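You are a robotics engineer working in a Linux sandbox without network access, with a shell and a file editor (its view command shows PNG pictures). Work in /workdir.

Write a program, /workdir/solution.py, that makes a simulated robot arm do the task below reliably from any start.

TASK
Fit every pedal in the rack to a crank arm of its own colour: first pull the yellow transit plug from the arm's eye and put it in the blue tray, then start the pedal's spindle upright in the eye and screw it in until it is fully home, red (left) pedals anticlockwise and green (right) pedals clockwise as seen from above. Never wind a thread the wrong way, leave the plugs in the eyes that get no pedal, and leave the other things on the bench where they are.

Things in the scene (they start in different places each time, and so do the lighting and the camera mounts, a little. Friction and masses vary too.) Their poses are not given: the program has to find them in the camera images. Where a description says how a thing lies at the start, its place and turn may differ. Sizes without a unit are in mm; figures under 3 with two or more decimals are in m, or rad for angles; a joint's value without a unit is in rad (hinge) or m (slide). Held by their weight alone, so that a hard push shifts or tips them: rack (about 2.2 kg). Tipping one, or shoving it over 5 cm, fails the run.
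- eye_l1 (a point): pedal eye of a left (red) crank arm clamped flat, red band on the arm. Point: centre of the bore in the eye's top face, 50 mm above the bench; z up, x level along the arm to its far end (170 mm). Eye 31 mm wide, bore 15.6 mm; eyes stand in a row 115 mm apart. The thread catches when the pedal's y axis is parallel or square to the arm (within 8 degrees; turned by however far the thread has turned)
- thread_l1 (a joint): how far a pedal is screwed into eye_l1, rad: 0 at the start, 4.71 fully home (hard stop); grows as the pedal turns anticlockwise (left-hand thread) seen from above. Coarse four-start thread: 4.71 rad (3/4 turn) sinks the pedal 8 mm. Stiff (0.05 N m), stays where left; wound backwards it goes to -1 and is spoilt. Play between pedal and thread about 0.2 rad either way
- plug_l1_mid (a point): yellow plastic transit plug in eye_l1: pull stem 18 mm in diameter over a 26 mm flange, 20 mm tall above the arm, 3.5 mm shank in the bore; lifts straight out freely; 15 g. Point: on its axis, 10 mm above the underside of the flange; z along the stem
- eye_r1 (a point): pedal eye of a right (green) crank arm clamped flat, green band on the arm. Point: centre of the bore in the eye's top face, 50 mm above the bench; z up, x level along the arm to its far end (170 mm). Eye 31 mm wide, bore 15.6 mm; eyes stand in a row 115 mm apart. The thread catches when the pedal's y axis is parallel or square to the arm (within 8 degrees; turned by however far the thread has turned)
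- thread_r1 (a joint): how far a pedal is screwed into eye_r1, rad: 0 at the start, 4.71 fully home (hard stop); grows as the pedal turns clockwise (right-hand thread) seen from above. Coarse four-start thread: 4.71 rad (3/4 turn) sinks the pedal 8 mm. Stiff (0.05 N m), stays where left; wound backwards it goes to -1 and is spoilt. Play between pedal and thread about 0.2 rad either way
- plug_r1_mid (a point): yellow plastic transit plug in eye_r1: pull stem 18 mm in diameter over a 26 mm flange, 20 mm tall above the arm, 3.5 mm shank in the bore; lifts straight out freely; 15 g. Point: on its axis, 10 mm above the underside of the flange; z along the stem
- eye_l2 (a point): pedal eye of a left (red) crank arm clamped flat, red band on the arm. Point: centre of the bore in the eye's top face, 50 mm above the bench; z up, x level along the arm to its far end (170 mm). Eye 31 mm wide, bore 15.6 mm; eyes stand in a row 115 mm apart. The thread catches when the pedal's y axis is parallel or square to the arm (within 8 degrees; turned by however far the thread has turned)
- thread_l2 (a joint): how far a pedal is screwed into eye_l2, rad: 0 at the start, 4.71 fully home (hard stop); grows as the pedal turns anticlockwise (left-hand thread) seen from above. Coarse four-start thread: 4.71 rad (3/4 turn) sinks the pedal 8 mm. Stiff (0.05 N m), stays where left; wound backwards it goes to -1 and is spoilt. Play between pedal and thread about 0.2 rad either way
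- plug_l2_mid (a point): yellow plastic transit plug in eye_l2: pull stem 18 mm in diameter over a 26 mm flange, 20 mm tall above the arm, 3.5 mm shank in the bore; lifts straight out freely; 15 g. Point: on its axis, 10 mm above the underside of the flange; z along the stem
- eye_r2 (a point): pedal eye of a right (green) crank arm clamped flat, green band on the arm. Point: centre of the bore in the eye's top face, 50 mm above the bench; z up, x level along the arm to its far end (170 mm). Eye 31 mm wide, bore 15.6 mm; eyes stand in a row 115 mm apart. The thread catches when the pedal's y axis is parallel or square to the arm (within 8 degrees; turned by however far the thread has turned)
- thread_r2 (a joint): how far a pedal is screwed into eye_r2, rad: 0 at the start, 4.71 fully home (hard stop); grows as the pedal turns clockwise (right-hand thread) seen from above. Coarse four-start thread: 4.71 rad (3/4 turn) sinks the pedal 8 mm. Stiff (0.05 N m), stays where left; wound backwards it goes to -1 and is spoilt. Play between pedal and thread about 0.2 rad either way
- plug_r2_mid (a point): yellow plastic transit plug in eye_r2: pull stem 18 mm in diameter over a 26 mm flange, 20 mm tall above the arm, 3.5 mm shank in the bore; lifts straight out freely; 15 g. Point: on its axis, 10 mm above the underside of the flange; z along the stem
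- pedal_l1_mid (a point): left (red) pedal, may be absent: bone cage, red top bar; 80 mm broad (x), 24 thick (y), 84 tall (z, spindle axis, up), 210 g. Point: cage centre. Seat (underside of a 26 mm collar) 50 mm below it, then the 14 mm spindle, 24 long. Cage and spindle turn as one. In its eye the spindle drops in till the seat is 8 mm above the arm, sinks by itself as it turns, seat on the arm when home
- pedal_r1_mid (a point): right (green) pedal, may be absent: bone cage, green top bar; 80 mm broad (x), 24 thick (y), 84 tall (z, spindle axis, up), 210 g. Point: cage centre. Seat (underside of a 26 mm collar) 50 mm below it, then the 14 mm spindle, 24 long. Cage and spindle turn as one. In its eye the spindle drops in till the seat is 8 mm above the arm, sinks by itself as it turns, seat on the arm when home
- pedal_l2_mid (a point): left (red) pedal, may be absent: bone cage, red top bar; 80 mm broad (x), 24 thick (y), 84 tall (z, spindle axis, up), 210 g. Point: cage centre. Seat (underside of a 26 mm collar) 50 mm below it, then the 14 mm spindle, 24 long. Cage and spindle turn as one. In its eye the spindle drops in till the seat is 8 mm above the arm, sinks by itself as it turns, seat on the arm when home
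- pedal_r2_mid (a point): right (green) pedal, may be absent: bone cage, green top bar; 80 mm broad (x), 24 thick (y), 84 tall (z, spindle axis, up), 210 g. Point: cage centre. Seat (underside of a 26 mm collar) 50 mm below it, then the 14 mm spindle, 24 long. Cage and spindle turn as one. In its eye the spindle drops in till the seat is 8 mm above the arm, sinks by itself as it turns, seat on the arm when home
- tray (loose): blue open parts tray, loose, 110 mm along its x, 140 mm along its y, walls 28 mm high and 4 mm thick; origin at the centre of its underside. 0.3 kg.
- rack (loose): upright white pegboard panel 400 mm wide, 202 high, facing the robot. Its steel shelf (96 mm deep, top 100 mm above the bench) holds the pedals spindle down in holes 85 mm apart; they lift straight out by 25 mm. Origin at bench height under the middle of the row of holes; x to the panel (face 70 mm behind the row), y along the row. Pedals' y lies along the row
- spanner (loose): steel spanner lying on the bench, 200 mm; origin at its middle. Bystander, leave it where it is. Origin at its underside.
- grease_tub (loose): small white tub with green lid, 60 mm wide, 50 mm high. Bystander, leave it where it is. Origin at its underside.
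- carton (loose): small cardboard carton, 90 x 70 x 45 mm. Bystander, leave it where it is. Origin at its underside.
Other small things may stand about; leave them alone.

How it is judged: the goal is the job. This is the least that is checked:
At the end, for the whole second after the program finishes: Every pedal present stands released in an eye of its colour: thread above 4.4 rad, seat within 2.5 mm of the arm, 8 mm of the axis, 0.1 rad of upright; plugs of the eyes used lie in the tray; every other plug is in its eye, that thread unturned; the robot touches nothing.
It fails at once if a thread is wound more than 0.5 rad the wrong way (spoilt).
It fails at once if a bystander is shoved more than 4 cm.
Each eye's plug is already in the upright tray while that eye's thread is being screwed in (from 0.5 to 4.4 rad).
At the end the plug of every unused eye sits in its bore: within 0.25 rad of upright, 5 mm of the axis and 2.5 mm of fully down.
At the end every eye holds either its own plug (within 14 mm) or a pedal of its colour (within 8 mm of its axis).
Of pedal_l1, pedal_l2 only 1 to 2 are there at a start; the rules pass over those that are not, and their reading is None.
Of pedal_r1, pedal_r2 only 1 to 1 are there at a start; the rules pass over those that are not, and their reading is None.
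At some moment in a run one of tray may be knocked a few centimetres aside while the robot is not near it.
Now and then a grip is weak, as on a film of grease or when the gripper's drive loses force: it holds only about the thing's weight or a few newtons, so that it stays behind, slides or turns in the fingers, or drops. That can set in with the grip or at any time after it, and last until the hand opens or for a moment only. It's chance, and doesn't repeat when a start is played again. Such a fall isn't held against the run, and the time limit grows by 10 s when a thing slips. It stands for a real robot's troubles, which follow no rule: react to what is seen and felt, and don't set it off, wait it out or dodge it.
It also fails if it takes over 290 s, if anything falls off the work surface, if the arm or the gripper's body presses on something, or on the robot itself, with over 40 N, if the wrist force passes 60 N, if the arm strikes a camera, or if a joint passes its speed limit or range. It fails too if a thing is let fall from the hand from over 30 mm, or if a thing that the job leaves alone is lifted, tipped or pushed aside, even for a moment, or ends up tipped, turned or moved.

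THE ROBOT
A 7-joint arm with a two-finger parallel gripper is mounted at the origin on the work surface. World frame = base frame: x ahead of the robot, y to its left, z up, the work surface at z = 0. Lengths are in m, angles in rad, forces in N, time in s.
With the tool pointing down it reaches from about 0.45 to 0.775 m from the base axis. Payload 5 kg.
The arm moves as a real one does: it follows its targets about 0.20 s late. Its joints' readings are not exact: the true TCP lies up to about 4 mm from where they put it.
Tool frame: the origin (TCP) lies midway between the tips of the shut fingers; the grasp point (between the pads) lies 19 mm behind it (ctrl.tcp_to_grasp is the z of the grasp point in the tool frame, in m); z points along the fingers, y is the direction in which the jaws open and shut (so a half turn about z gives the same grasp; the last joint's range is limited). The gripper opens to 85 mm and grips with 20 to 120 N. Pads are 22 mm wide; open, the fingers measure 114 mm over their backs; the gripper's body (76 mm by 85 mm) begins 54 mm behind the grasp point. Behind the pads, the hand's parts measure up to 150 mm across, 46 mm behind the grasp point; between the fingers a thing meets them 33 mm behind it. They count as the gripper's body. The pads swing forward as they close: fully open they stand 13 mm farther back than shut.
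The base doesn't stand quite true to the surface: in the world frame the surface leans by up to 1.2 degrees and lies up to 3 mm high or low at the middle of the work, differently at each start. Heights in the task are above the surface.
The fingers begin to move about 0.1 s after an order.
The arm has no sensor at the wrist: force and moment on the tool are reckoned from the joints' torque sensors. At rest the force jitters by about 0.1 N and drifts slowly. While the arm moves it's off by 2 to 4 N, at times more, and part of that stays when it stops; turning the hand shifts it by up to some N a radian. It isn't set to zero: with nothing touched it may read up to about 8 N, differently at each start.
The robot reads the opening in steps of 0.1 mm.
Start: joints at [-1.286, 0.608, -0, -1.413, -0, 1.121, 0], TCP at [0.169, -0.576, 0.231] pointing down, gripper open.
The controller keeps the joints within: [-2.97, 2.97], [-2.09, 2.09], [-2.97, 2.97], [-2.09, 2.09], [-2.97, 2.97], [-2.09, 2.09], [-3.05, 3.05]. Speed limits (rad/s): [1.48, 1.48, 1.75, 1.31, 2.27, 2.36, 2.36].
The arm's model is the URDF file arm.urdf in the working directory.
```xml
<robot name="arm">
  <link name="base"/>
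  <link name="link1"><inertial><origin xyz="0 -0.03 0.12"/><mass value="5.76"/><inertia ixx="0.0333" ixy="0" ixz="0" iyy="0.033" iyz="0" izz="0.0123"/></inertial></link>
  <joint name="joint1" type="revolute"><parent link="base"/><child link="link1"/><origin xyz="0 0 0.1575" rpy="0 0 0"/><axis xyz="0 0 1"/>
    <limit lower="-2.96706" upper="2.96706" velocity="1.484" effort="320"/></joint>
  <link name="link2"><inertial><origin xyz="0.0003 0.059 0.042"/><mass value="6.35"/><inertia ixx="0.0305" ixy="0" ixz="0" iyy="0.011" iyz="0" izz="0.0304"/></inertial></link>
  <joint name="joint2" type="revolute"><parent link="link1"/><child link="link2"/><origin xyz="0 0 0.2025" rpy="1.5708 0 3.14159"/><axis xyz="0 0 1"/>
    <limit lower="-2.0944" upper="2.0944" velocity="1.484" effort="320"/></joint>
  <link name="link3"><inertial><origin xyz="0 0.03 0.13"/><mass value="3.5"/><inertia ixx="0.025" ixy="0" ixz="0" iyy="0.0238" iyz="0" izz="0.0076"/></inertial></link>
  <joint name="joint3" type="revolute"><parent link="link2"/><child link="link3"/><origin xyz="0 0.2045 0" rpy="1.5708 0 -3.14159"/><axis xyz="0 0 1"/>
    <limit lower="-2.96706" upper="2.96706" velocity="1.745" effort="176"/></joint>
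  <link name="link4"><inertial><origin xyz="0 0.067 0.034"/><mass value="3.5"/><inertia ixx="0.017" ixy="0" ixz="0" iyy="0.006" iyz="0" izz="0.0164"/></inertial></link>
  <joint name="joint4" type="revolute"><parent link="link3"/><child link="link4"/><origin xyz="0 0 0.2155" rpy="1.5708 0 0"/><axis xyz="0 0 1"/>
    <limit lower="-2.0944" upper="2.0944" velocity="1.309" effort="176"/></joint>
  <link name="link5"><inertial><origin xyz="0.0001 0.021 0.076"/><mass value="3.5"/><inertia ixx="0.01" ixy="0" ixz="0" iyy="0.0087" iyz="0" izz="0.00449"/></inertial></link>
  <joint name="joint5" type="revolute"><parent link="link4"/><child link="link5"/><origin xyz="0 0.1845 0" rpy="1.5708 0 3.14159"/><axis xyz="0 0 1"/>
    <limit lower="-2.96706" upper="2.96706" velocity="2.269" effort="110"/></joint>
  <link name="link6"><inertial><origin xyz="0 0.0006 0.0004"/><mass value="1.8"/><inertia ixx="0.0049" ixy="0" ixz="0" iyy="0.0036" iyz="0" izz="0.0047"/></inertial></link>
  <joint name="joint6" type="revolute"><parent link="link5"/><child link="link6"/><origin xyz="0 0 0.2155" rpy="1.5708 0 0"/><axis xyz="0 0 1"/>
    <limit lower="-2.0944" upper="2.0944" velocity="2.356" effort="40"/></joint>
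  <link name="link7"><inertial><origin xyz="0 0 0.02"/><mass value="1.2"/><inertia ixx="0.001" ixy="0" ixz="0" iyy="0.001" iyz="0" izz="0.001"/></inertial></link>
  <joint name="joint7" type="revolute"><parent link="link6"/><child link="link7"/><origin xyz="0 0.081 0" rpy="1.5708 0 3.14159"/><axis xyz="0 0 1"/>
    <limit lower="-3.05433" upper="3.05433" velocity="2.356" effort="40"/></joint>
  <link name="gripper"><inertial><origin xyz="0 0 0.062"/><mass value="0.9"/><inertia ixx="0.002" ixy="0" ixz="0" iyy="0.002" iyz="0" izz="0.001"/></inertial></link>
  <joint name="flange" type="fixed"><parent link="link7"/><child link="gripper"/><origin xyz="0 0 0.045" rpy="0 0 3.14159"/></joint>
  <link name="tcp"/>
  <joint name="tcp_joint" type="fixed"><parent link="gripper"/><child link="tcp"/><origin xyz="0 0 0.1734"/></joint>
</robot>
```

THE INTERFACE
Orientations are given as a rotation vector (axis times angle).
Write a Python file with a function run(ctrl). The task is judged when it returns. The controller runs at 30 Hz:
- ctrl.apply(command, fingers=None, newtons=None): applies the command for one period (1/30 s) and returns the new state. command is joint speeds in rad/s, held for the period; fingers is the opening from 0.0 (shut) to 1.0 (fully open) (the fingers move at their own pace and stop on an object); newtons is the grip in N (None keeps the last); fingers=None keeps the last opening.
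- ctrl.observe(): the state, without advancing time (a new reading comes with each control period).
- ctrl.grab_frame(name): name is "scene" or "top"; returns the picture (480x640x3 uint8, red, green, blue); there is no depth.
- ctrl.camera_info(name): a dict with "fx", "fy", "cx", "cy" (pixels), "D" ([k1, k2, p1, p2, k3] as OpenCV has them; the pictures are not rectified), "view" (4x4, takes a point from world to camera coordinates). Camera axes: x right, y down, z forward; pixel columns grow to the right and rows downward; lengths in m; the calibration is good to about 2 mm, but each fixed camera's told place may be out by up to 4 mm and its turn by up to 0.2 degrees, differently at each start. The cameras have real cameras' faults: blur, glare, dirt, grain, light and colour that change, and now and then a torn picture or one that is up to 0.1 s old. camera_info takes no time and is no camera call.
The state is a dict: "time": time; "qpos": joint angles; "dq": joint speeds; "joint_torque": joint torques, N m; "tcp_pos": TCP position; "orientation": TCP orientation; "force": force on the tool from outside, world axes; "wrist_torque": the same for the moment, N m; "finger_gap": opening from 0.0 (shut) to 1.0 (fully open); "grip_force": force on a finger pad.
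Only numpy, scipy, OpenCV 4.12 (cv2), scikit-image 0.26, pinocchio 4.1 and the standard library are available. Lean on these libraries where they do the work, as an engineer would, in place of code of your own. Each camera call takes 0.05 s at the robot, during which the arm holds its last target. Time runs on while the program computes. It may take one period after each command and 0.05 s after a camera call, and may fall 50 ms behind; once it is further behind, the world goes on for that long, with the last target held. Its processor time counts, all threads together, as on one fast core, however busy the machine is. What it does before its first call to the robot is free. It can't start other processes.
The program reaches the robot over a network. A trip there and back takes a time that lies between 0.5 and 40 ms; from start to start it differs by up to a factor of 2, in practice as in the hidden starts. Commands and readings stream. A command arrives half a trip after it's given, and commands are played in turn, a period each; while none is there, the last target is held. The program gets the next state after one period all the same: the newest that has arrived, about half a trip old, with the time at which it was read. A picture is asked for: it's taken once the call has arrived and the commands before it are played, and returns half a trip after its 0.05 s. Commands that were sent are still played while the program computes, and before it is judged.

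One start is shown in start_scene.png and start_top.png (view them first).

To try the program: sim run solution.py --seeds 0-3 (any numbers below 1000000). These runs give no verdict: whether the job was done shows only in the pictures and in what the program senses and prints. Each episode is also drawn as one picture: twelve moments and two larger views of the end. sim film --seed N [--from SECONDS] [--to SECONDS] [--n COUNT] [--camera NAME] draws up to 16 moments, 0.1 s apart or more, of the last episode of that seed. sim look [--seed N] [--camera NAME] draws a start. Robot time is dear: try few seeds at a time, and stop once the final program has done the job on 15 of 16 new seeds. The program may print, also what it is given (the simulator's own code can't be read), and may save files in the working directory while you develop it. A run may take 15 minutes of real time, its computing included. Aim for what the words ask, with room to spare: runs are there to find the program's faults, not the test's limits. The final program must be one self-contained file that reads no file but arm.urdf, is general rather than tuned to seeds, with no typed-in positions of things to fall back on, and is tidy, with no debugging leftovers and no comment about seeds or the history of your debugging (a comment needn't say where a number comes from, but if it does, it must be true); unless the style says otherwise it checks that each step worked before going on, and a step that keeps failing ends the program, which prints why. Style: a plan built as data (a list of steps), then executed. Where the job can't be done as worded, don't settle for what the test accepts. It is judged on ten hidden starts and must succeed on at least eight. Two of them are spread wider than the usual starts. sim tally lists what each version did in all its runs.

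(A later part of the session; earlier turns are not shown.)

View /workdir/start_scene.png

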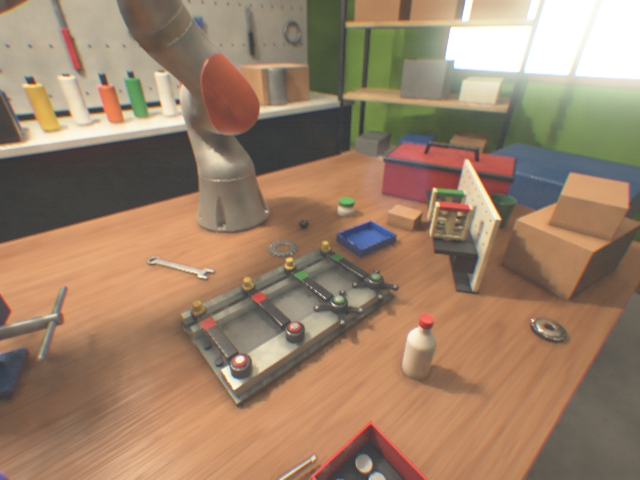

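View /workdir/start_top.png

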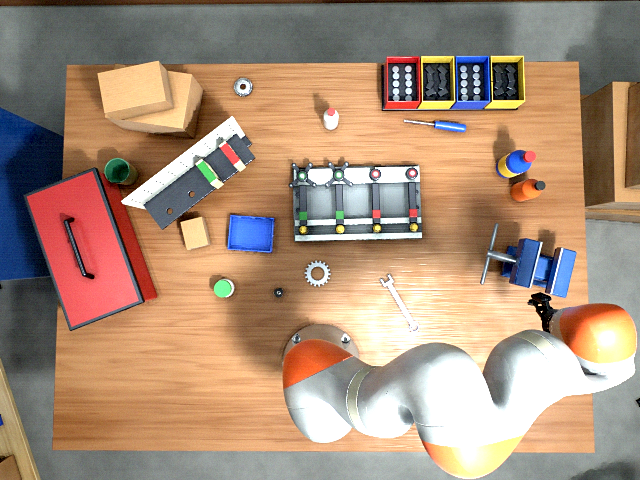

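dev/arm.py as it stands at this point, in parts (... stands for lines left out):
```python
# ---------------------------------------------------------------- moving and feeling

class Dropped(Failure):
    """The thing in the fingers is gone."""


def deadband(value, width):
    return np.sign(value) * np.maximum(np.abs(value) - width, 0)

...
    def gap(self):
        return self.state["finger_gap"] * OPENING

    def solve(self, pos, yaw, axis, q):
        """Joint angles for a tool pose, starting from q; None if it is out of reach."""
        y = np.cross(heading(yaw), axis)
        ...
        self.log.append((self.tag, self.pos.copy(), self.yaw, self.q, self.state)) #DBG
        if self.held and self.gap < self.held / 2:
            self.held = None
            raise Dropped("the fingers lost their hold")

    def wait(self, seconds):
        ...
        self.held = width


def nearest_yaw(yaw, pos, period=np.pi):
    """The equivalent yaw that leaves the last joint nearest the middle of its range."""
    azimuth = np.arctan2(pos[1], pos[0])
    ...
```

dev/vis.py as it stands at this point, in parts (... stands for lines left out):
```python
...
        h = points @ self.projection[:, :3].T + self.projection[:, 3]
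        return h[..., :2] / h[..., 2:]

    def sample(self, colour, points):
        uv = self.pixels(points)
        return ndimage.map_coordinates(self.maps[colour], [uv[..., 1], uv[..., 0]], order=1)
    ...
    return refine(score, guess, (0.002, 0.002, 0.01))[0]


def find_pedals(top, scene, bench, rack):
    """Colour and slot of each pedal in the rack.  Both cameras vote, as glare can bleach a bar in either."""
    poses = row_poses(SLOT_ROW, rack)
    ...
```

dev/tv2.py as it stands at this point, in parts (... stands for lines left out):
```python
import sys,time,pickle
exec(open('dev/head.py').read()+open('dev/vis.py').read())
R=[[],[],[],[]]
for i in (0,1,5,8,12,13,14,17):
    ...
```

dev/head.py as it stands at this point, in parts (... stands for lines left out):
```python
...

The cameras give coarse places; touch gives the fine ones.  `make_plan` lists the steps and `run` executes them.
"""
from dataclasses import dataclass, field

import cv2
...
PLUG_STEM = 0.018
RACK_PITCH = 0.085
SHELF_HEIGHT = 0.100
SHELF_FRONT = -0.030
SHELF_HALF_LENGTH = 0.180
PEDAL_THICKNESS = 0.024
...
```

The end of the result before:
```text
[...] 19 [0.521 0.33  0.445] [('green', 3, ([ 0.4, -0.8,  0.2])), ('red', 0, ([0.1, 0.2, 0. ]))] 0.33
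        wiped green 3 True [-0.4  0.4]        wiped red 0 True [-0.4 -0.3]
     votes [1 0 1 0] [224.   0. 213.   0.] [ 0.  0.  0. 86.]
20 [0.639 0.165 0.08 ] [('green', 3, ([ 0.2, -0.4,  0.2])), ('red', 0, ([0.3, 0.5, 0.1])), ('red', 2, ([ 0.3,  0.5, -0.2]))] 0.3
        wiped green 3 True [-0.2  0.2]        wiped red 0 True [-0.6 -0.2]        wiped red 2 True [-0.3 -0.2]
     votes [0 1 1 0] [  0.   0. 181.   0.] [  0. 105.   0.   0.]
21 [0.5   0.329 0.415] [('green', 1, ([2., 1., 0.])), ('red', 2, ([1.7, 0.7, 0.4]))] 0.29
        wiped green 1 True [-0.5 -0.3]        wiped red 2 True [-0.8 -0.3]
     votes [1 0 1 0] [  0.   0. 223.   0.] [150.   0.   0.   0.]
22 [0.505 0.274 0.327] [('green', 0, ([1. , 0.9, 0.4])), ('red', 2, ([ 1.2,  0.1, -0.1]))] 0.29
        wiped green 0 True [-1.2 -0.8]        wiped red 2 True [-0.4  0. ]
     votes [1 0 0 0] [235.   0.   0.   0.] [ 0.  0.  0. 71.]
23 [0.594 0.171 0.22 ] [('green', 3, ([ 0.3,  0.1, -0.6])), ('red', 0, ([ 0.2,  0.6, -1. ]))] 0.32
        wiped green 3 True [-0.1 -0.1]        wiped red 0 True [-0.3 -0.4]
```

```bash
cd /workdir; sed -i 's/SHELF_FRONT = -0.030/SHELF_FRONT = -0.031/' dev/head.py; sed -i 's/"light": r,/"light": np.maximum(r, g),/' dev/vis.py
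python3 - <<'E'
s=open('dev/arm.py').read()
s=s.replace('''class Dropped(Failure):
    """The thing in the fingers is gone."""


''','').replace('raise Dropped("the fingers lost their hold")','raise Failure("the fingers lost their hold")')
s=s.replace('''    def solve(''','''    @property
    def weak(self):
        return self.state["grip_force"] < 0.75 * self.newtons

    def solve(''')
a=s.index('    def grip(');b=s.index('def nearest_yaw')
s=s[:a]+'''    def grip(self, width, newtons, tolerance=0.004):
        """Close slowly on a thing, giving way sideways if one pad meets it first."""
        self.opening, self.newtons = width + tolerance + 0.006, 20.0
        self.wait(0.3)
        rest, side = self.force, across(self.yaw)
        for opening in np.r_[np.arange(self.opening, width - tolerance, -0.0006), np.zeros(10)]:
            self.opening, self.newtons = opening, 20.0 if opening else newtons
            self.step(self.pos + side * 0.002 * DT * deadband((self.force - rest) @ side, 1.5))
        print('     grip', round(self.gap * 1e3, 1), round(self.state["grip_force"])) #DBG
        if abs(self.gap - width) > tolerance:
            raise Failure(f"the fingers closed to {self.gap * 1000:.0f} mm, not {width * 1000:.0f} mm")
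        self.held = width

    def take(self, width, newtons, lift, tolerance=0.004):
        """Grip a thing and ease it up by `lift`; if the grip is felt to fail meanwhile, set it back and grip afresh."""
        for _ in range(5):
            self.grip(width, newtons, tolerance)
            start = self.pos
            for height in np.arange(0.001, lift, 0.001):
                if self.weak:
                    break
                self.step(start + height * self.axis)
            else:
                return
            print("  the grip is weak: gripping again")
            if height > 0.001:
                self.touch(-self.axis, (self.pos - start) @ self.axis, 0.008)
            self.open(width + tolerance + 0.010)
            self.move(start)
        raise Failure("the grip keeps failing")


'''+s[b:]
open('dev/arm.py','w').write(s)
E
cat > dev/job.py <<'E'
# ---------------------------------------------------------------- the steps

PEDAL_DEPTH = 0.044          # how far down a pedal the finger tips reach
PEDAL_GRIP = 100.0
PEDAL_OPENING = 0.048
PLUG_GRIP = 40.0
PLUG_GRIP_HEIGHT = 0.006     # finger tips above the arm when holding a plug
TIP_BELOW_TCP = SEAT_TO_TOP + SPINDLE_LENGTH - PEDAL_DEPTH
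OVER_RACK = RACK_TOP + 0.035
PITCH = THREAD_DEPTH / THREAD_TURN
FULL_TURN = THREAD_TURN + THREAD_PLAY + 0.1
HOPS = [(0, 0), (0, 2.2), (0, -2.2), (0, 4.4), (0, -4.4), (0, 6.6), (0, -6.6), (0, 8.8), (0, -8.8)]   # mm


@dataclass
class Job:
    """One pedal and the eye it goes into."""
    colour: str
    slot: int
    eye: int
    centre: np.ndarray = None     # of the eye, as felt
    pedal: tuple = None           # top and yaw of the pedal, if it had to be found again
    to_turn: float = FULL_TURN


class Cell:
    """What is known about the scene, and the steps that act on it."""

    def __init__(self, ctrl):
        self.ctrl = ctrl
        self.arm = Arm(ctrl)
        self.bench = Bench()
        self.shifts = {}          # per eye: felt place minus seen place
        self.tray_spots = []      # where in the tray plugs were set down
        self.binned = 0
        self.jobs = []
        self.again = False        # whether the current step has failed before

    # -- helpers

    @property
    def eyes(self):
        return row_poses(EYE_ROW, self.jig)

    def felt(self, seen, height):
        """A place seen by the top camera, moved by the shift and slight turn that were felt at the eyes."""
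        xy = np.asarray(seen)[..., :2]
        if self.shifts:
            places, shifts = self.eyes[list(self.shifts), :2], np.array(list(self.shifts.values()))
            quarter = np.array([[0, 1], [-1, 0]])
            levers = (places - places.mean(axis=0)) @ quarter
            turn = np.sum(levers * shifts) / (np.sum(levers ** 2) + 0.002)
            xy = xy + shifts.mean(axis=0) + turn * (xy - places.mean(axis=0)) @ quarter
        return self.bench.above(xy, height)

    def travel(self, pos, yaw, height, axis=None):
        """Go to the point at a given height on the tool's axis through pos, over the rack if the way is near it."""
        arm, axis = self.arm, self.bench.normal if axis is None else axis

        def on_axis(h):
            return pos + axis * (self.bench.above(pos, h)[2] - pos[2]) / axis[2]

        polar = np.linspace(*([np.hypot(*p[:2]), np.arctan2(p[1], p[0])] for p in (arm.pos, on_axis(height))), 20)
        way = polar[:, :1] * np.column_stack([np.cos(polar[:, 1]), np.sin(polar[:, 1])])
        rack = placed(patch(0.02, 0, 0.12, 0.38, 0.02), self.rack)
        cruise = max(height, OVER_RACK) if np.linalg.norm(way[:, None] - rack, axis=2).min() < 0.09 else height
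        arm.rise(self.bench.above(arm.pos, cruise)[2])
        arm.swing(on_axis(cruise), yaw, axis)
        if cruise > height:
            arm.move(on_axis(height), speed=0.2)

    def stand_aside(self, azimuth, height):
        """Keep the arm at or to the right of an azimuth, so that the top camera sees past it."""
        if np.arctan2(self.arm.pos[1], self.arm.pos[0]) > azimuth + 0.01:
            aside = 0.52 * heading(azimuth)
            self.travel(aside, nearest_yaw(self.arm.yaw, aside), height)
        self.arm.wait(0.2)

    def overview(self):
        """The top camera's view of the whole work area, with the tray found afresh."""
        self.stand_aside(-1.2, OVER_RACK)
        view = View.take(self.ctrl, "top", 5)
        self.update_tray(view)
        return view

    def update_tray(self, view):
        tray = find_tray(view, self.bench)
        tray[2] = self.tray[2] + wrap(tray[2] - self.tray[2], np.pi)
        self.tray = tray

    # -- surveying

    def look(self):
        """Find the eyes, pedals and tray, and pair each pedal with an eye of its colour, inner eyes first."""
        self.top, self.scene = View.take(self.ctrl, "top", 9), View.take(self.ctrl, "scene", 7)
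        self.jig = fit_jig(self.top, self.bench)
        self.rack = fit_rack(self.top, self.bench)
        self.tray = find_tray(self.top, self.bench)
        scene_eyes = row_poses(EYE_ROW, fit_jig(self.scene, self.bench, self.jig))
        red, green = band_contrast(self.top, self.bench, self.eyes) + band_contrast(self.scene, self.bench, scene_eyes)
        ranked = np.argsort(green - red)
        if np.diff((green - red)[ranked])[1] < 20:
            raise Failure("the arms' bands do not show as two red and two green")
        preferred = [2, 1, 3, 0].index
        free = {"red": sorted(ranked[:2], key=preferred), "green": sorted(ranked[2:], key=preferred)}
        jobs = [Job(colour, slot, free[colour].pop(0))
                for colour, slot in find_pedals(self.top, self.scene, self.bench, self.rack)]
        self.jobs = sorted(jobs, key=lambda job: preferred(job.eye))

    def level(self):
        """Feel the tops of three crank arms for the lie of the bench, and read the pictures again with it."""
        arm, along = self.arm, heading(self.jig[2])
        arm.opening, touches = 0.0, []
        for eye, reach in ((1, 0.045), (2, 0.120), (3, 0.045)):
            spot = self.bench.above(self.eyes[eye, :2] + reach * along[:2], EYE_HEIGHT + 0.016)
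            if touches:
                spot[2] = touches[-1][2] + 0.003 + 0.025 * np.linalg.norm(spot[:2] - touches[-1][:2])
            self.travel(spot, nearest_yaw(self.jig[2], spot), EYE_HEIGHT + (0.045 if touches else 0.13))
            arm.move(spot, speed=0.12)
            contact = arm.touch(-UP, 0.034)
            if contact is None:
                raise Failure("no crank arm where one was seen")
            touches.append(contact)
        touches = np.array(touches)
        bench = Bench(np.linalg.solve(np.c_[touches[:, :2], np.ones(3)], touches[:, 2] - EYE_HEIGHT))
        print('     bench', bench.abc.round(4)) #DBG
        if np.linalg.norm(bench.abc[:2]) > 0.04:
            raise Failure("the crank arms do not feel level")
        self.bench = bench
        self.jig = fit_jig(self.top, bench, self.jig)
        self.rack = fit_rack(self.top, bench, self.rack)
        self.scene_eyes = row_poses(EYE_ROW, fit_jig(self.scene, bench, self.jig))

    def feel_eye(self, job):
        """Straddle the eye and touch its rim with the inside of the pads: from both sides, then aslant."""
        arm, up = self.arm, self.bench.normal
        centre = self.felt(self.eyes[job.eye], EYE_HEIGHT)
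        doubt = 0.006 if self.shifts and not self.again else 0.014
        gap = 2 * (EYE_RADIUS + doubt)
        yaw, side = nearest_yaw(self.jig[2], centre), across(self.jig[2])

        def feel(direction, travel):
            contact = arm.touch(direction, travel, 0.007)
            if contact is None:
                raise Failure("the eye is not where it was seen")
            return contact - (arm.gap / 2) * direction

        arm.rise(centre[2] + 0.04)
        arm.opening = gap
        self.travel(centre, yaw, EYE_HEIGHT + 0.045)
        arm.move(centre + (0.003 - tip_retreat(gap)) * up, speed=0.08)
        if arm.touch(-up, 0.010, 0.008) is not None:
            raise Failure("a finger came down on the eye")
        first = feel(side, 2 * doubt)
        arm.move(arm.pos + side * ((first - arm.pos) @ side + 2 * EYE_RADIUS - gap / 2 + 0.002), speed=0.05)
        second = feel(-side, 0.008)
        radius = (second - first) @ side / 2
        if abs(radius - EYE_RADIUS) > 0.002:
            raise Failure(f"the eye feels {2000 * radius:.0f} mm wide")
        centre = centre + side * (((first + second) / 2 - centre) @ side)

        wide, slant = 0.070, heading(self.jig[2] - np.pi / 4)
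        arm.open(wide)
        arm.move(centre - up * (0.007 + tip_retreat(wide)) + slant * (wide / 2 - radius - 0.8 * doubt),
                 yaw + np.pi / 4, speed=0.05)
        third = feel(slant, 1.6 * doubt)
        centre = centre + heading(self.jig[2]) * ((third - centre) @ slant + radius) * np.sqrt(2)
        job.centre = self.bench.above(centre, EYE_HEIGHT)
        self.shifts[job.eye] = job.centre[:2] - self.eyes[job.eye, :2]
        print('     eye', job.eye, job.centre.round(4), 'shift', (self.shifts[job.eye] * 1e3).round(1), 'radius', round(radius * 1e3, 2)) #DBG
        arm.move(job.centre + PLUG_GRIP_HEIGHT * up)

    # -- plugs

    def pull_plug(self, job):
        self.arm.take(PLUG_STEM, PLUG_GRIP, 0.008)
        self.arm.rise(job.centre[2] + 0.07)

    def plugs(self, view):
        """Seen places of the plugs that are not where they were at first: those in the tray, and the strays."""
        def strength(picture, xy):
            return max(plug_contrast(picture, self.bench, [*(xy + shift), 0.0]) for shift in patch(0, 0, 0.006, 0.006))

        usual = np.median(plug_contrast(self.top, self.bench, self.eyes))
        spots = [xy for xy in view.spots("yellow", self.bench, EYE_HEIGHT + 0.008, 0.026, 60)
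                 if 0.3 < np.hypot(*xy) < 0.8 and strength(view, xy) - strength(self.top, xy) > 0.35 * usual]
        spots = [view.slide(self.bench.above(xy, EYE_HEIGHT + 0.008), self.bench, 0.015) for xy in spots]
        local = [np.abs((spot[:2] - self.tray[:2]) @ pin.exp3(UP * self.tray[2])[:2, :2]) for spot in spots]
        inside = [np.all(xy < TRAY_SIZE[:2] / 2) for xy in local]
        print('     plugs', np.round(spots, 3).tolist(), inside) #DBG
        return [s for s, i in zip(spots, inside) if i], [s for s, i in zip(spots, inside) if not i]

    def fetch_plug(self, job):
        """Take hold of a plug that was lost: still in its eye, or fallen somewhere."""
        arm, up = self.arm, self.bench.normal
        arm.open(0.050)
        view, scene = self.overview(), View.take(self.ctrl, "scene", 5)
        dump(self, 'plug') #DBG
        eye, scene_eye = self.eyes[job.eye], self.scene_eyes[job.eye]
        if (plug_contrast(view, self.bench, eye) + plug_contrast(scene, self.bench, scene_eye)
                > 0.5 * (plug_contrast(self.top, self.bench, eye) + plug_contrast(self.scene, self.bench, scene_eye))):
            self.travel(job.centre, nearest_yaw(self.jig[2], job.centre), EYE_HEIGHT + 0.045)
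            arm.move(job.centre + 0.025 * up, speed=0.08)
            arm.touch(-up, 0.025 - PLUG_GRIP_HEIGHT, 0.010)
            arm.take(0.021, PLUG_GRIP, 0.008, 0.007)
        else:
            binned, strays = self.plugs(view)
            if not strays:
                if len(binned) <= self.binned:
                    raise Failure("the lost plug is nowhere to be seen")
                self.binned += 1
                self.tray_spots = [(spot[:2] - self.tray[:2]) @ pin.exp3(UP * self.tray[2])[:2, :2] for spot in binned]
                return
            heights = np.arange(0.010, 0.075, 0.002)
            ray = np.array([view.slide(strays[0], self.bench, height) for height in heights])
            in_scene = ray + np.r_[scene_eye[:2] - eye[:2], 0]
            yellower = ndimage.uniform_filter1d(scene.sample("yellow", in_scene) - self.scene.sample("yellow", in_scene), 7)
            best = np.argmax(yellower) if yellower.max() > 20 else 0
            middle = self.felt(ray[best], heights[best])
            print('     stray', middle.round(3), heights[best], yellower.max()) #DBG
            self.travel(middle, nearest_yaw(self.jig[2] + self.again * np.pi / 2, middle), EYE_HEIGHT + 0.07)
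            arm.move(middle + 0.025 * up, speed=0.1)
            arm.touch(-up, 0.025 + min(0.009, heights[best] - 0.003) + tip_retreat(arm.gap), 0.008)
            arm.move(arm.pos + tip_retreat(arm.gap) * up)
            arm.take(0.021, PLUG_GRIP, 0.008, 0.008)
        arm.rise(job.centre[2] + 0.07)

    def tray_spot(self):
        """The place, yaw and tool axis for setting a plug down, well clear of walls, plugs and rack."""
        fingers = np.array([0.013, 0.028])     # half the space that the opened fingers and the plug take
        shelf = self.felt(placed(shelf_rim(0.0), self.rack), SHELF_HEIGHT)
        pedals = self.felt(placed(np.vstack([patch(0, SLOT_ROW[job.slot, 1], 0.08, 0.024, 0.012) for job in self.jobs]),
                                  self.rack), RACK_TOP)

        def clearance(points, spot, axis, yaw, half):
            offsets = points - spot - axis * (points[0, 2] - spot[2])
            return np.max(np.abs(offsets @ np.column_stack([heading(yaw), across(yaw)])) - half, axis=1).min()

        options = []
        for local in patch(0, 0, 0.064, 0.096, 0.008):
            spot = self.felt(placed(local[None], self.tray)[0], 0.008 + PLUG_GRIP_HEIGHT)
            outward = heading(np.arctan2(spot[1], spot[0]))
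            for quarter in (0, 1):
                half, yaw = np.roll(fingers, quarter), nearest_yaw(self.tray[2] + quarter * np.pi / 2, spot)
                walls = np.min(TRAY_SIZE[:2] / 2 - 0.004 - np.abs(local) - half)
                plugs = min((np.max(np.abs(local - other) - half - 0.013) for other in self.tray_spots), default=1.0)
                for lean in (0.0, 0.08, 0.16, 0.24, 0.32, -0.1, -0.2) if walls > 0.004 else ():
                    axis = self.bench.normal + outward * lean
                    axis /= np.linalg.norm(axis)
                    rack = min(clearance(shelf, spot, axis, yaw, [0.040, 0.072]),
                               clearance(pedals, spot, axis, yaw, [0.055, 0.072]))
                    merit = (3 * min(rack, 0.012) + 2 * min(plugs, 0.010) + min(walls, 0.016) - 0.02 * abs(lean)
                             + 0.02 * np.linalg.norm(local))
                    options.append((merit, local, spot, yaw, axis, (rack, plugs, walls)))
        for _, local, spot, yaw, axis, gaps in sorted(options, key=lambda option: -option[0]):
            joints = (self.arm.solve(spot + axis * h, yaw, axis, self.arm.q) for h in (0.0, 0.04, 0.12))
            if all(q is not None and abs(q[3]) < 2.06 for q in joints):
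                print('     spot', local.round(3), axis.round(2), np.round(gaps, 3)) #DBG
                return local, spot, yaw, axis
        raise Failure("the tray is out of reach")

    def tray_blob(self, tray):
        """Which pixels round the tray are blue in the scene camera."""
        view = View.take(self.ctrl, "scene", 3)
        u, v = view.pixels(self.bench.above(tray, 0.0)).astype(int)
        blue = view.maps["blue"][max(v - 60, 0):v + 60, max(u - 70, 0):u + 70]
        return blue > max(10, 0.25 * np.percentile(blue, 98))

    def bin_plug(self, job):
        """Set the plug down in the tray, looking again if the tray moved while the hand was on its way."""
        arm, height = self.arm, EYE_HEIGHT + 0.07
        if not arm.held:     # it fell into the tray
            return
        for _ in range(2):
            last = self.tray
            self.stand_aside(np.arctan2(last[1], last[0]) - 0.75, height)
            before = self.tray_blob(last)
            self.update_tray(View.take(self.ctrl, "top", 3))
            local, spot, yaw, axis = self.tray_spot()
            self.travel(spot, yaw, height, axis)
            arm.wait(0.1)
            after = self.tray_blob(last)
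            print('     iou', round((before & after).sum() / (before | after).sum(), 2), self.tray.round(3)) #DBG
            if (before & after).sum() > 0.82 * (before | after).sum():
                break
        arm.move(spot + 0.030 * axis, speed=0.12)
        contact = arm.touch(-axis, 0.029, 0.009)
        self.tray_spots.append(local)
        if contact is not None and (contact - spot) @ axis > 0.015:
            raise Failure("something is in the way in the tray")
        arm.open(max(0.027, arm.gap + 0.008))
        self.binned += 1
        arm.rise(spot[2] + 0.11)

    def check_plugs(self, job):
        """No plug may lie about outside the tray when the screwing starts."""
        binned, strays = self.plugs(self.overview())
        if strays and len(binned) < len(self.jobs):
            self.binned = len(binned)
            raise Failure("a plug lies outside the tray")

    # -- pedals

    def find_pedal(self, job):
        """Find a pedal that was lost, standing in its slot or in its eye."""
        self.arm.open(PEDAL_OPENING)
        view = self.overview()
        dump(self, 'pedal') #DBG
        places = ((row_poses(SLOT_ROW, self.rack)[job.slot], RACK_TOP),
                  (self.eyes[job.eye], EYE_HEIGHT + THREAD_DEPTH + SEAT_TO_TOP))
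        for place, height in places:
            pose, strength = fit_bar(view, self.bench, job.colour, place[:2], np.linspace(0, np.pi, 20), height)
            print('     refound', pose - place, strength) #DBG
            if strength > 10 and np.linalg.norm(pose[:2] - place[:2]) < 0.010:
                job.pedal = self.felt(pose, height), pose[2]
                return
        raise Failure("the pedal has fallen over, and this program cannot stand it up again")

    def pick_pedal(self, job):
        arm, up = self.arm, self.bench.normal
        if not arm.held:
            top, yaw = job.pedal or (self.felt(row_poses(SLOT_ROW, self.rack)[job.slot], RACK_TOP), self.rack[2])
            arm.opening = PEDAL_OPENING
            self.travel(top, nearest_yaw(yaw, top), OVER_RACK)
            arm.move(top - PEDAL_DEPTH * up, speed=0.1)
            before = arm.pos #DBG
            arm.take(PEDAL_THICKNESS, PEDAL_GRIP, 0.022)
            print('     gave', ((arm.pos - before) @ across(arm.yaw) * 1e3).round(1)) #DBG
        arm.rise(self.bench.above(arm.pos, OVER_RACK + TIP_BELOW_TCP)[2])

    def carry_pedal(self, job):
        """Bring the pedal over its eye, its y along the arm, with the last joint wound back for the turn."""
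        wound = np.arctan2(job.centre[1], job.centre[0]) - SENSE[job.colour] * (2.9 - np.pi / 2)
        self.travel(job.centre, wound + wrap(self.jig[2] + np.pi / 2 - wound, np.pi), OVER_RACK + TIP_BELOW_TCP)
        self.arm.move(job.centre + (TIP_BELOW_TCP + PEDAL_DEPTH) * self.bench.normal, speed=0.25)

    def start_spindle(self, job):
        """Lower the spindle into the bore.  The grip centres the pedal one way, so a miss is sought the other way."""
        arm, up = self.arm, self.bench.normal
        along, side = heading(self.jig[2]), across(self.jig[2])
        arm.rise(job.centre[2] + TIP_BELOW_TCP + PEDAL_DEPTH - 0.001)
        arm.wait(0.15)
        foot = arm.tcp + np.r_[self.scene_eyes[job.eye, :2] - job.centre[:2], 0]
        top = bar_height(View.take(self.ctrl, "scene", 3), job.colour, foot, heading(arm.yaw), up)
        slid = 0.0 if top is None else max(PEDAL_DEPTH + 0.002 - top, 0.0)
        over = job.centre + (TIP_BELOW_TCP + (slid if slid > 0.004 else 0.0)) * up
        arm.move(over + (PEDAL_DEPTH if top is None else 0.008) * up, speed=0.08)

        def lower():
            contact = arm.touch(-up, (arm.pos - over) @ up + 0.026, 0.008)
            if contact is None:
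                raise Failure("the spindle finds no bottom")
            print('     depth', round(1e3 * (over - contact) @ up, 1)) #DBG
            return (over - contact) @ up

        def centre_in_bore():
            """Move to the middle of the walls round the spindle; returns the play along the arm, or None."""
            plays = []
            for direction in (along, side):
                start, walls = arm.pos, []
                for sign, travel in ((1, 0.006), (-1, 0.010)):
                    walls.append(arm.touch(sign * direction, travel, 0.005))
                    if walls[-1] is None:
                        arm.move(start)
                        return None
                arm.move(start + direction * ((np.mean(walls, axis=0) - start) @ direction))
                plays.append((walls[0] - walls[1]) @ direction)
            print('     plays', np.round(plays, 4)) #DBG
            return plays[0]

        rim = None if top is None else 0.0     # the depth at which the spindle meets the eye's top face
        for hop in HOPS:
            if hop:
                arm.move(arm.pos + 0.002 * up if rim is None else arm.pos + ((over - arm.pos) @ up - rim + 0.004) * up)
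                arm.move(arm.pos + side * ((over - arm.pos) @ side + hop) + along * ((over - arm.pos) @ along))
            depth = lower()
            if depth - (rim or 0.0) > 0.011:
                return
            if rim is None or depth - rim > 0.003:
                if centre_in_bore() is None:
                    rim = depth
                elif lower() - depth > 0.005 or (centre_in_bore() or 1.0) < 0.0045:
                    return
            else:
                rim = depth
        raise Failure("the spindle did not enter the bore")

    def turn(self, job, angle):
        """Turn the held pedal about the eye's axis, sinking with the thread and giving way to any real force."""
        arm, up, sense = self.arm, self.bench.normal, SENSE[job.colour]
        arm.wait(0.2)
        rest, yaw = arm.force, arm.yaw
        offset = arm.pos - job.centre
        offset -= up * (offset @ up)
        hub, done, rate = arm.pos - offset, 0.0, 0.0
        print('     offset', (offset * 1e3).round(1), 'turn', round(angle, 2)) #DBG
        while done < angle - 1e-6:
            rate = min(rate + 2 * DT, 1.0, 0.15 + 2.5 * (angle - done))
            advance = min(rate * DT, angle - done)
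            done += advance
            job.to_turn -= advance
            hub = hub - up * PITCH * advance + np.array([0.001, 0.001, 0.0004]) * DT * deadband(arm.force - rest, 5.0)
            arm.step(hub + pin.exp3(up * sense * done) @ offset, yaw + sense * done)
            if arm.gap > PEDAL_THICKNESS + 0.004:
                break
        arm.wait(0.35)
        if arm.gap > PEDAL_THICKNESS + 0.001:
            print("  the pedal lags in the fingers: gripping again")
            arm.open(PEDAL_OPENING + 0.01)
            arm.grip(PEDAL_THICKNESS, PEDAL_GRIP, 0.02)

    def let_go(self, job):
        self.arm.open(PEDAL_OPENING)
        self.arm.rise(job.centre[2] + SEAT_TO_TOP + THREAD_DEPTH + 0.008)

    def screw_in(self, job):
        """Turn the pedal home, taking a fresh hold half a turn back whenever the last joint runs out."""
        arm, up, sense = self.arm, self.bench.normal, SENSE[job.colour]

        def room():
            return 2.98 + sense * arm.q[6]

        while job.to_turn > 0.001:
            if not arm.held:
                self.let_go(job)
                back = np.pi if room() < min(job.to_turn, 5.96 - np.pi) else 0.0
                top = job.centre + (SEAT_TO_TOP + min(PITCH * job.to_turn, THREAD_DEPTH)) * up
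                arm.move(job.centre + (SEAT_TO_TOP + THREAD_DEPTH + 0.008) * up, arm.yaw - sense * back)
                if self.again and arm.touch(-up, (arm.pos - top) @ up + 0.008, 0.008) is not None:
                    raise Failure("a finger came down on the pedal")
                arm.move(top - PEDAL_DEPTH * up, speed=0.1)
                arm.grip(PEDAL_THICKNESS, PEDAL_GRIP, 0.006)
                arm.move(arm.pos + 0.0005 * up)
            self.turn(job, job.to_turn if job.to_turn <= room() else min(room(), job.to_turn - 0.5))
            if room() < min(job.to_turn, 1.0):
                self.let_go(job)
        self.let_go(job)

    def check_home(self, job):
        """Touch the pedal's top: its height tells how much thread is left."""
        arm, up = self.arm, self.bench.normal
        home = job.centre + SEAT_TO_TOP * up
        arm.open(0.0)
        arm.move(home + (THREAD_DEPTH + 0.003) * up)
        contact = arm.touch(-up, THREAD_DEPTH + 0.007)
        arm.rise(home[2] + 0.025)
        if contact is None:
            raise Failure("the pedal is not in its eye")
        proud = (contact - home) @ up
        print(f"  the seat is {proud * 1000:.1f} mm above the arm")
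        print('     proud', round(proud * 1e3, 2)) #DBG
        if proud > 0.0005:
            job.to_turn = min(proud / PITCH + 0.15, FULL_TURN)
            raise Failure("the pedal is not home")

    def inspect(self):
        """Stand clear and say what the top camera shows of the result."""
        view = self.overview()
        dump(self, 'end') #DBG
        used = [job.eye for job in self.jobs]
        fitted = sum(fit_bar(view, self.bench, job.colour, self.eyes[job.eye, :2], np.linspace(0, np.pi, 20),
                             EYE_HEIGHT + SEAT_TO_TOP)[1] > 8 for job in self.jobs)
        left = np.delete(plug_contrast(view, self.bench, self.eyes) > 0.4 * plug_contrast(self.top, self.bench, self.eyes), used)
        print(f"  seen: {fitted} of {len(used)} pedals on their eyes, {len(self.plugs(view)[0])} plugs in the tray, "
              f"{left.sum()} of {len(left)} spare plugs in place")


# ---------------------------------------------------------------- the plan

@dataclass(frozen=True)
class Step:
    action: str                   # a method of Cell
    job: int = None               # index into Cell.jobs


# What takes a failed step's place if the hand is left empty.  In every other case the step is simply tried again.
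RECOVERY = {
    "pull_plug": ["fetch_plug"],
    "bin_plug": ["fetch_plug", "bin_plug"],
    "check_plugs": ["fetch_plug", "bin_plug", "check_plugs"],
    "pick_pedal": ["find_pedal", "pick_pedal"],
    "carry_pedal": ["find_pedal", "pick_pedal", "carry_pedal"],
    "start_spindle": ["find_pedal", "pick_pedal", "carry_pedal", "start_spindle"],
    "check_home": ["screw_in", "check_home"],
}
TRIES = 4


def make_plan(pedals):
    """All plugs come out first, while no fitted pedal is in the hand's way."""
    return ([Step("level")]
            + [Step(action, job) for job in range(pedals) for action in ("feel_eye", "pull_plug", "bin_plug")]
            + [Step("check_plugs", pedals - 1)]
            + [Step(action, job) for job in range(pedals)
               for action in ("pick_pedal", "carry_pedal", "start_spindle", "screw_in", "check_home")]
            + [Step("inspect")])


def execute(cell, plan):
    """Work through the steps; returns whether all of them worked."""
    plan, failures, recovering = list(plan), Counter(), 0
    while plan:
        step = plan.pop(0)
        jobs = [] if step.job is None else [cell.jobs[step.job]]
        name = step.action.replace("_", " ") + "".join(f" ({job.colour}, eye {job.eye + 1})" for job in jobs)
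        print(f"{cell.arm.state['time']:5.1f} s  {name}")
        cell.arm.tag = step.action #DBG
        cell.again = failures[step] > 0 or (step.action == "screw_in" and failures[Step("check_home", step.job)] > 0)
        try:
            getattr(cell, step.action)(*jobs)
        except Failure as failure:
            failures[step] += 1
            if failures[step] >= TRIES:
                print(f"Giving up: '{name}' failed {TRIES} times; {failure}.")
                return False
            print(f"  failed: {failure}")
            actions = [step.action] if cell.arm.held else RECOVERY.get(step.action, [step.action])
            plan[:0] = [Step(action, step.job) for action in actions]
    return True


def run(ctrl):
    cell = Cell(ctrl)
    try: #DBG
        _run(cell) #DBG
    finally: #DBG
        import pickle #DBG
        name = '%.3f_%.3f' % tuple(cell.jig[:2]); print('log', name) #DBG
        pickle.dump(cell.arm.log, open('data/log_%s.pkl' % name, 'wb')) #DBG
        pickle.dump((cell.top.__dict__, cell.scene.__dict__, DUMPS), open('data/dump_%s.pkl' % name, 'wb')) #DBG
DUMPS = [] #DBG
def dump(cell, kind): DUMPS.append(dict(kind=kind, abc=cell.bench.abc, jig=cell.jig, **{n: [cell.ctrl.grab_frame(n) for _ in range(3)] for n in ('top', 'scene')}, **{n + '_info': cell.ctrl.camera_info(n) for n in ('top', 'scene')})) #DBG
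def _run(cell): #DBG
    if execute(cell, [Step("look")]) and execute(cell, make_plan(len(cell.jobs))):
        print("Done.")
E
python3 - <<'E'
s=open('dev/job.py').read()
s=s.replace("HOPS = [(0, 0), (0, 2.2), (0, -2.2), (0, 4.4), (0, -4.4), (0, 6.6), (0, -6.6), (0, 8.8), (0, -8.8)]   # mm","HOPS = 0.0022 * np.array([0, 1, -1, 2, -2, 3, -3, 4, -4])     # where to try the spindle, along the pedal's breadth")
s=s.replace("plan, failures, recovering = list(plan), Counter(), 0","plan, failures = list(plan), Counter()")
open('dev/job.py','w').write(s)
s=open('dev/vis.py').read()
s=s.replace('''    def sample(self''','''    def slide(self, point, bench, height):
        """The point at another height above the bench that shows in the same pixel."""
        now, top = ((p - bench.above(p, height))[2] for p in (point, self.place))
        return point + (self.place - point) * now / (now - top)

    def sample(self''')
open('dev/vis.py','w').write(s)
E
sed -i 's/^from dataclasses/from collections import Counter\nfrom dataclasses/' dev/head.py
cat > dev/build.sh <<'E'
cat dev/head.py dev/vis.py dev/arm.py dev/job.py > dev/x.py; grep -v '#DBG' dev/x.py > solution.py
E
sh dev/build.sh; sim run dev/x.py --seeds 8-11
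```

```text
seed 8: ran (136.35 s, 1.32 s of it while the program computed)
  peaks (forces smoothed over 0.04 s; joint_speed as a share of its limit): {'wrist_N': 20.08, 'joint_speed': 0.69}
  printed:
      0.0 s  look
         votes [1 0 1 0] [247.   0.   0.   0.] [  0.   0. 124.   0.]
      0.0 s  level
         bench [-0.0077 -0.0015  0.0006]
     15.7 s  feel eye (red, eye 3)
         eye 2 [ 0.4722 -0.0677  0.0471] shift [-0.7  3.9] radius 14.69
     28.9 s  pull plug (red, eye 3)
         grip 16.1 39
     31.2 s  bin plug (red, eye 3)
         spot [-0.023 -0.022] [-0.08 -0.04  1.  ] [0.013 1.    0.015]
         iou 0.99 [ 0.467  0.242 -0.009]
     42.0 s  feel eye (green, eye 2)
         eye 1 [ 0.4774 -0.1827  0.0472] shift [0.1 3.8] radius 14.68
     53.9 s  pull plug (green, eye 2)
         grip 16.1 39
     56.2 s  bin plug (green, eye 2)
         spot [-0.014 -0.048] [-0.08 -0.04  1.  ] [0.012 0.    0.005]
         iou 0.95 [ 0.467  0.242 -0.009]
     64.2 s  check plugs (green, eye 2)
         plugs [[0.446, 0.22, 0.012], [0.452, 0.197, 0.012]] [np.True_, np.True_]
     67.6 s  pick pedal (red, eye 3)
         grip 22.9 98
         gave -0.1
     74.9 s  carry pedal (red, eye 3)
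     77.3 s  start spindle (red, eye 3)
         bar 46.1 111
         depth 16.2
     81.9 s  screw in (red, eye 3)
         offset [ 0.  0. -0.] turn 4.37
         grip 23.2 95
         offset [ 0.  0. -0.] turn 0.64
     96.3 s  check home (red, eye 3)
      the seat is -0.0 mm above the arm
         proud -0.03
    100.0 s  pick pedal (green, eye 2)
         grip 22.9 97
         gave -0.1
    106.5 s  carry pedal (green, eye 2)
    109.2 s  start spindle (green, eye 2)
         bar 45.8 55
         depth 16.0
    113.8 s  screw in (green, eye 2)
         offset [ 0.  0. -0.] turn 4.51
         grip 23.6 92
         offset [ 0.  0. -0.] turn 0.5
    128.2 s  check home (green, eye 2)
      the seat is -0.0 mm above the arm
         proud -0.01
    131.9 s  inspect
         plugs [[0.446, 0.22, 0.012], [0.452, 0.197, 0.012]] [np.True_, np.True_]
      seen: 2 of 2 pedals on their eyes, 2 plugs in the tray, 2 of 2 spare plugs in place
    Done.
    log 0.475_-0.129
seed 9: ran (122.61 s, 2.04 s of it while the program computed)
  peaks (forces smoothed over 0.04 s; joint_speed as a share of its limit): {'wrist_N': 26.17, 'joint_speed': 0.69}
  printed:
      0.0 s  look
         votes [1 0 1 1] [134.   0.  99.   0.] [ 0.  0.  0. 50.]
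      0.0 s  level
         bench [-0.013  -0.0072  0.0025]
     15.3 s  feel eye (red, eye 3)
         eye 2 [ 0.4304 -0.2311  0.0485] shift [-4.6  0.4] radius 14.68
     27.6 s  pull plug (red, eye 3)
         grip 16.1 39
     29.9 s  bin plug (red, eye 3)
         spot [-0.005 -0.031] [0.01 0.01 1.  ] [0.039 1.    0.018]
         iou 0.95 [0.478 0.037 0.08 ]
     39.5 s  feel eye (green, eye 2)
         eye 1 [ 0.4354 -0.3462  0.0493] shift [-3.7  0.2] radius 14.68
     49.9 s  pull plug (green, eye 2)
         grip 16.8 22
      the grip is weak: gripping again
         grip 16.1 39
     54.1 s  bin plug (green, eye 2)
         spot [-0.005  0.031] [0.01 0.01 1.  ] [0.055 0.035 0.018]
         iou 0.98 [0.443 0.    0.097]
     62.7 s  feel eye (red, eye 4)
         eye 3 [ 0.4254 -0.116   0.0478] shift [-5.4  0.5] radius 14.67
     72.8 s  pull plug (red, eye 4)
         grip 16.1 39
     75.1 s  bin plug (red, eye 4)
         spot [ 0.032 -0.031] [0.01 0.01 1.  ] [0.062 0.011 0.006]
         iou 0.96 [ 0.443 -0.     0.096]
     85.3 s  check plugs (red, eye 4)
         plugs [[0.37, -0.017, 0.013], [0.45, -0.027, 0.012], [0.454, 0.088, 0.011], [0.516, -0.015, 0.011]] [np.False_, np.True_, np.False_, np.False_]
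      failed: a plug lies outside the tray
     88.2 s  fetch plug (red, eye 4)
         plugs [[0.454, 0.086, 0.011], [0.514, 0.006, 0.011], [0.45, -0.027, 0.012]] [np.False_, np.False_, np.True_]
         stray [0.446 0.085 0.036] 0.04 50.933018
         grip 0.0 0
      failed: the fingers closed to 0 mm, not 21 mm
    100.2 s  fetch plug (red, eye 4)
         plugs [[0.514, -0.007, 0.011], [0.452, 0.086, 0.011], [0.448, -0.027, 0.012]] [np.False_, np.False_, np.True_]
         stray [ 0.508 -0.006  0.006] 0.01 40.031487
         grip 3.0 41
      failed: the fingers closed to 3 mm, not 21 mm
    114.9 s  fetch plug (red, eye 4)
         plugs [[0.475, -0.027, 0.011], [0.389, 0.014, 0.012], [0.454, 0.028, 0.011], [0.391, -0.048, 0.013], [0.454, 0.09, 0.011], [0.531, -0.0, 0.011]] [np.True_, np.False_, np.True_, np.False_, np.False_, np.False_]
         stray [0.382 0.014 0.007] 0.01 0.15348871
      failed: the place [ 0.398 -0.046  0.132] is out of reach
    118.9 s  fetch plug (red, eye 4)
         plugs [[0.479, -0.029, 0.011], [0.454, 0.028, 0.011], [0.389, 0.039, 0.012], [0.531, -0.007, 0.011], [0.459, 0.09, 0.011]] [np.True_, np.True_, np.False_, np.False_, np.False_]
         stray [0.382 0.039 0.007] 0.01 0.3907716
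    Giving up: 'fetch plug (red, eye 4)' failed 4 times; the place [ 0.402 -0.024  0.132] is out of reach.
    log 0.437_-0.289
seed 10: ran (131.77 s, 1.38 s of it while the program computed)
  peaks (forces smoothed over 0.04 s; joint_speed as a share of its limit): {'wrist_N': 18.44, 'joint_speed': 0.69}
  printed:
      0.0 s  look
         votes [1 1 0 0] [223.   0.   0.   0.] [  0. 153.   0.   0.]
      0.0 s  level
         bench [-0.0139  0.0075  0.0051]
     15.5 s  feel eye (red, eye 3)
         eye 2 [ 0.4769 -0.1995  0.047 ] shift [0.8 2. ] radius 14.62
     28.6 s  pull plug (red, eye 3)
         grip 16.1 39
     30.9 s  bin plug (red, eye 3)
         spot [-0.005 -0.031] [ 0.01 -0.01  1.  ] [0.067 1.    0.018]
         iou 0.96 [0.428 0.135 0.228]
     39.2 s  feel eye (green, eye 2)
         eye 1 [ 0.4718 -0.3146  0.0462] shift [1.8 1.7] radius 14.7
     49.2 s  pull plug (green, eye 2)
         grip 16.1 39
     51.5 s  bin plug (green, eye 2)
         spot [-0.005  0.031] [ 0.01 -0.01  1.  ] [0.06  0.035 0.018]
         iou 0.97 [0.428 0.135 0.226]
     59.8 s  check plugs (green, eye 2)
         plugs [[0.439, 0.202, 0.016], [0.456, 0.144, 0.015]] [np.True_, np.True_]
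     63.1 s  pick pedal (red, eye 3)
         grip 22.9 98
         gave -0.3
     70.2 s  carry pedal (red, eye 3)
     72.5 s  start spindle (red, eye 3)
         bar 45.4 33
         depth 4.3
         plays [0.0048 0.0043]
         depth 16.2
     83.4 s  screw in (red, eye 3)
         offset [0.5 1.5 0. ] turn 4.21
         grip 23.6 92
         offset [0. 0. 0.] turn 0.8
     97.8 s  check home (red, eye 3)
      the seat is -0.0 mm above the arm
         proud -0.03
    101.5 s  pick pedal (green, eye 2)
         grip 22.9 98
         gave -0.3
    108.0 s  carry pedal (green, eye 2)
    110.6 s  start spindle (green, eye 2)
         bar 44.5 17
         depth 16.1
    115.2 s  screw in (green, eye 2)
         offset [-0.  0.  0.] turn 5.01
    122.3 s  check home (green, eye 2)
      the seat is -0.0 mm above the arm
         proud -0.02
    126.0 s  inspect
         plugs [[0.439, 0.204, 0.016], [0.456, 0.144, 0.015]] [np.True_, np.True_]
      seen: 2 of 2 pedals on their eyes, 2 plugs in the tray, 2 of 2 spare plugs in place
    Done.
    log 0.473_-0.259
seed 11: stopped at 70.11 s: the force at the wrist passed 60 N (70.11 s, 0.98 s of it while the program computed)
  peaks (forces smoothed over 0.04 s; joint_speed as a share of its limit): {'wrist_N': 80.16, 'joint_speed': 0.65}
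  printed:
      0.0 s  look
         votes [0 0 1 1] [  0.   0.   0. 116.] [ 0.  0. 81.  0.]
      0.0 s  level
         bench [ 0.0074 -0.0067 -0.0085]
     15.7 s  feel eye (red, eye 3)
         eye 2 [ 0.451  -0.1262  0.0456] shift [4.6 3.1] radius 14.68
     29.2 s  pull plug (red, eye 3)
         grip 16.1 39
     31.5 s  bin plug (red, eye 3)
         spot [-0.005 -0.031] [-0.01  0.01  1.  ] [0.028 1.    0.018]
         iou 0.97 [0.366 0.24  0.151]
     39.4 s  feel eye (green, eye 2)
         eye 1 [ 0.4441 -0.2412  0.0464] shift [4.4 2.9] radius 14.67
     49.4 s  pull plug (green, eye 2)
         grip 17.8 1
      the grip is weak: gripping again
         grip 16.1 39
     53.6 s  bin plug (green, eye 2)
         spot [-0.014  0.022] [-0.01  0.01  1.  ] [0.021 0.011 0.016]
         iou 0.96 [0.366 0.239 0.144]
     63.8 s  check plugs (green, eye 2)
         plugs [[0.527, -0.617, 0.014], [0.287, 0.275, 0.007], [0.365, 0.205, 0.008], [0.48, -0.605, 0.014], [0.233, 0.345, 0.006]] [np.False_, np.False_, np.True_, np.False_, np.False_]
      failed: a plug lies outside the tray
     67.3 s  fetch plug (green, eye 2)
         plugs [[0.367, 0.21, 0.008], [0.363, -0.566, 0.013], [0.351, 0.257, 0.007], [0.414, 0.335, 0.007], [0.287, 0.275, 0.007], [0.365, 0.327, 0.007], [0.375, -0.522, 0.013]] [np.True_, np.False_, np.True_, np.False_, np.False_, np.False_, np.False_]
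         stray [ 0.367 -0.564  0.008] 0.01 3.0010617
    log 0.443_-0.187
seed 8 drawn, picture: /workdir/pics/film_41_8.png
seed 9 drawn, picture: /workdir/pics/film_41_9.png
seed 10 drawn, picture: /workdir/pics/film_41_10.png
seed 11 drawn, picture: /workdir/pics/film_41_11.png
4 run
```

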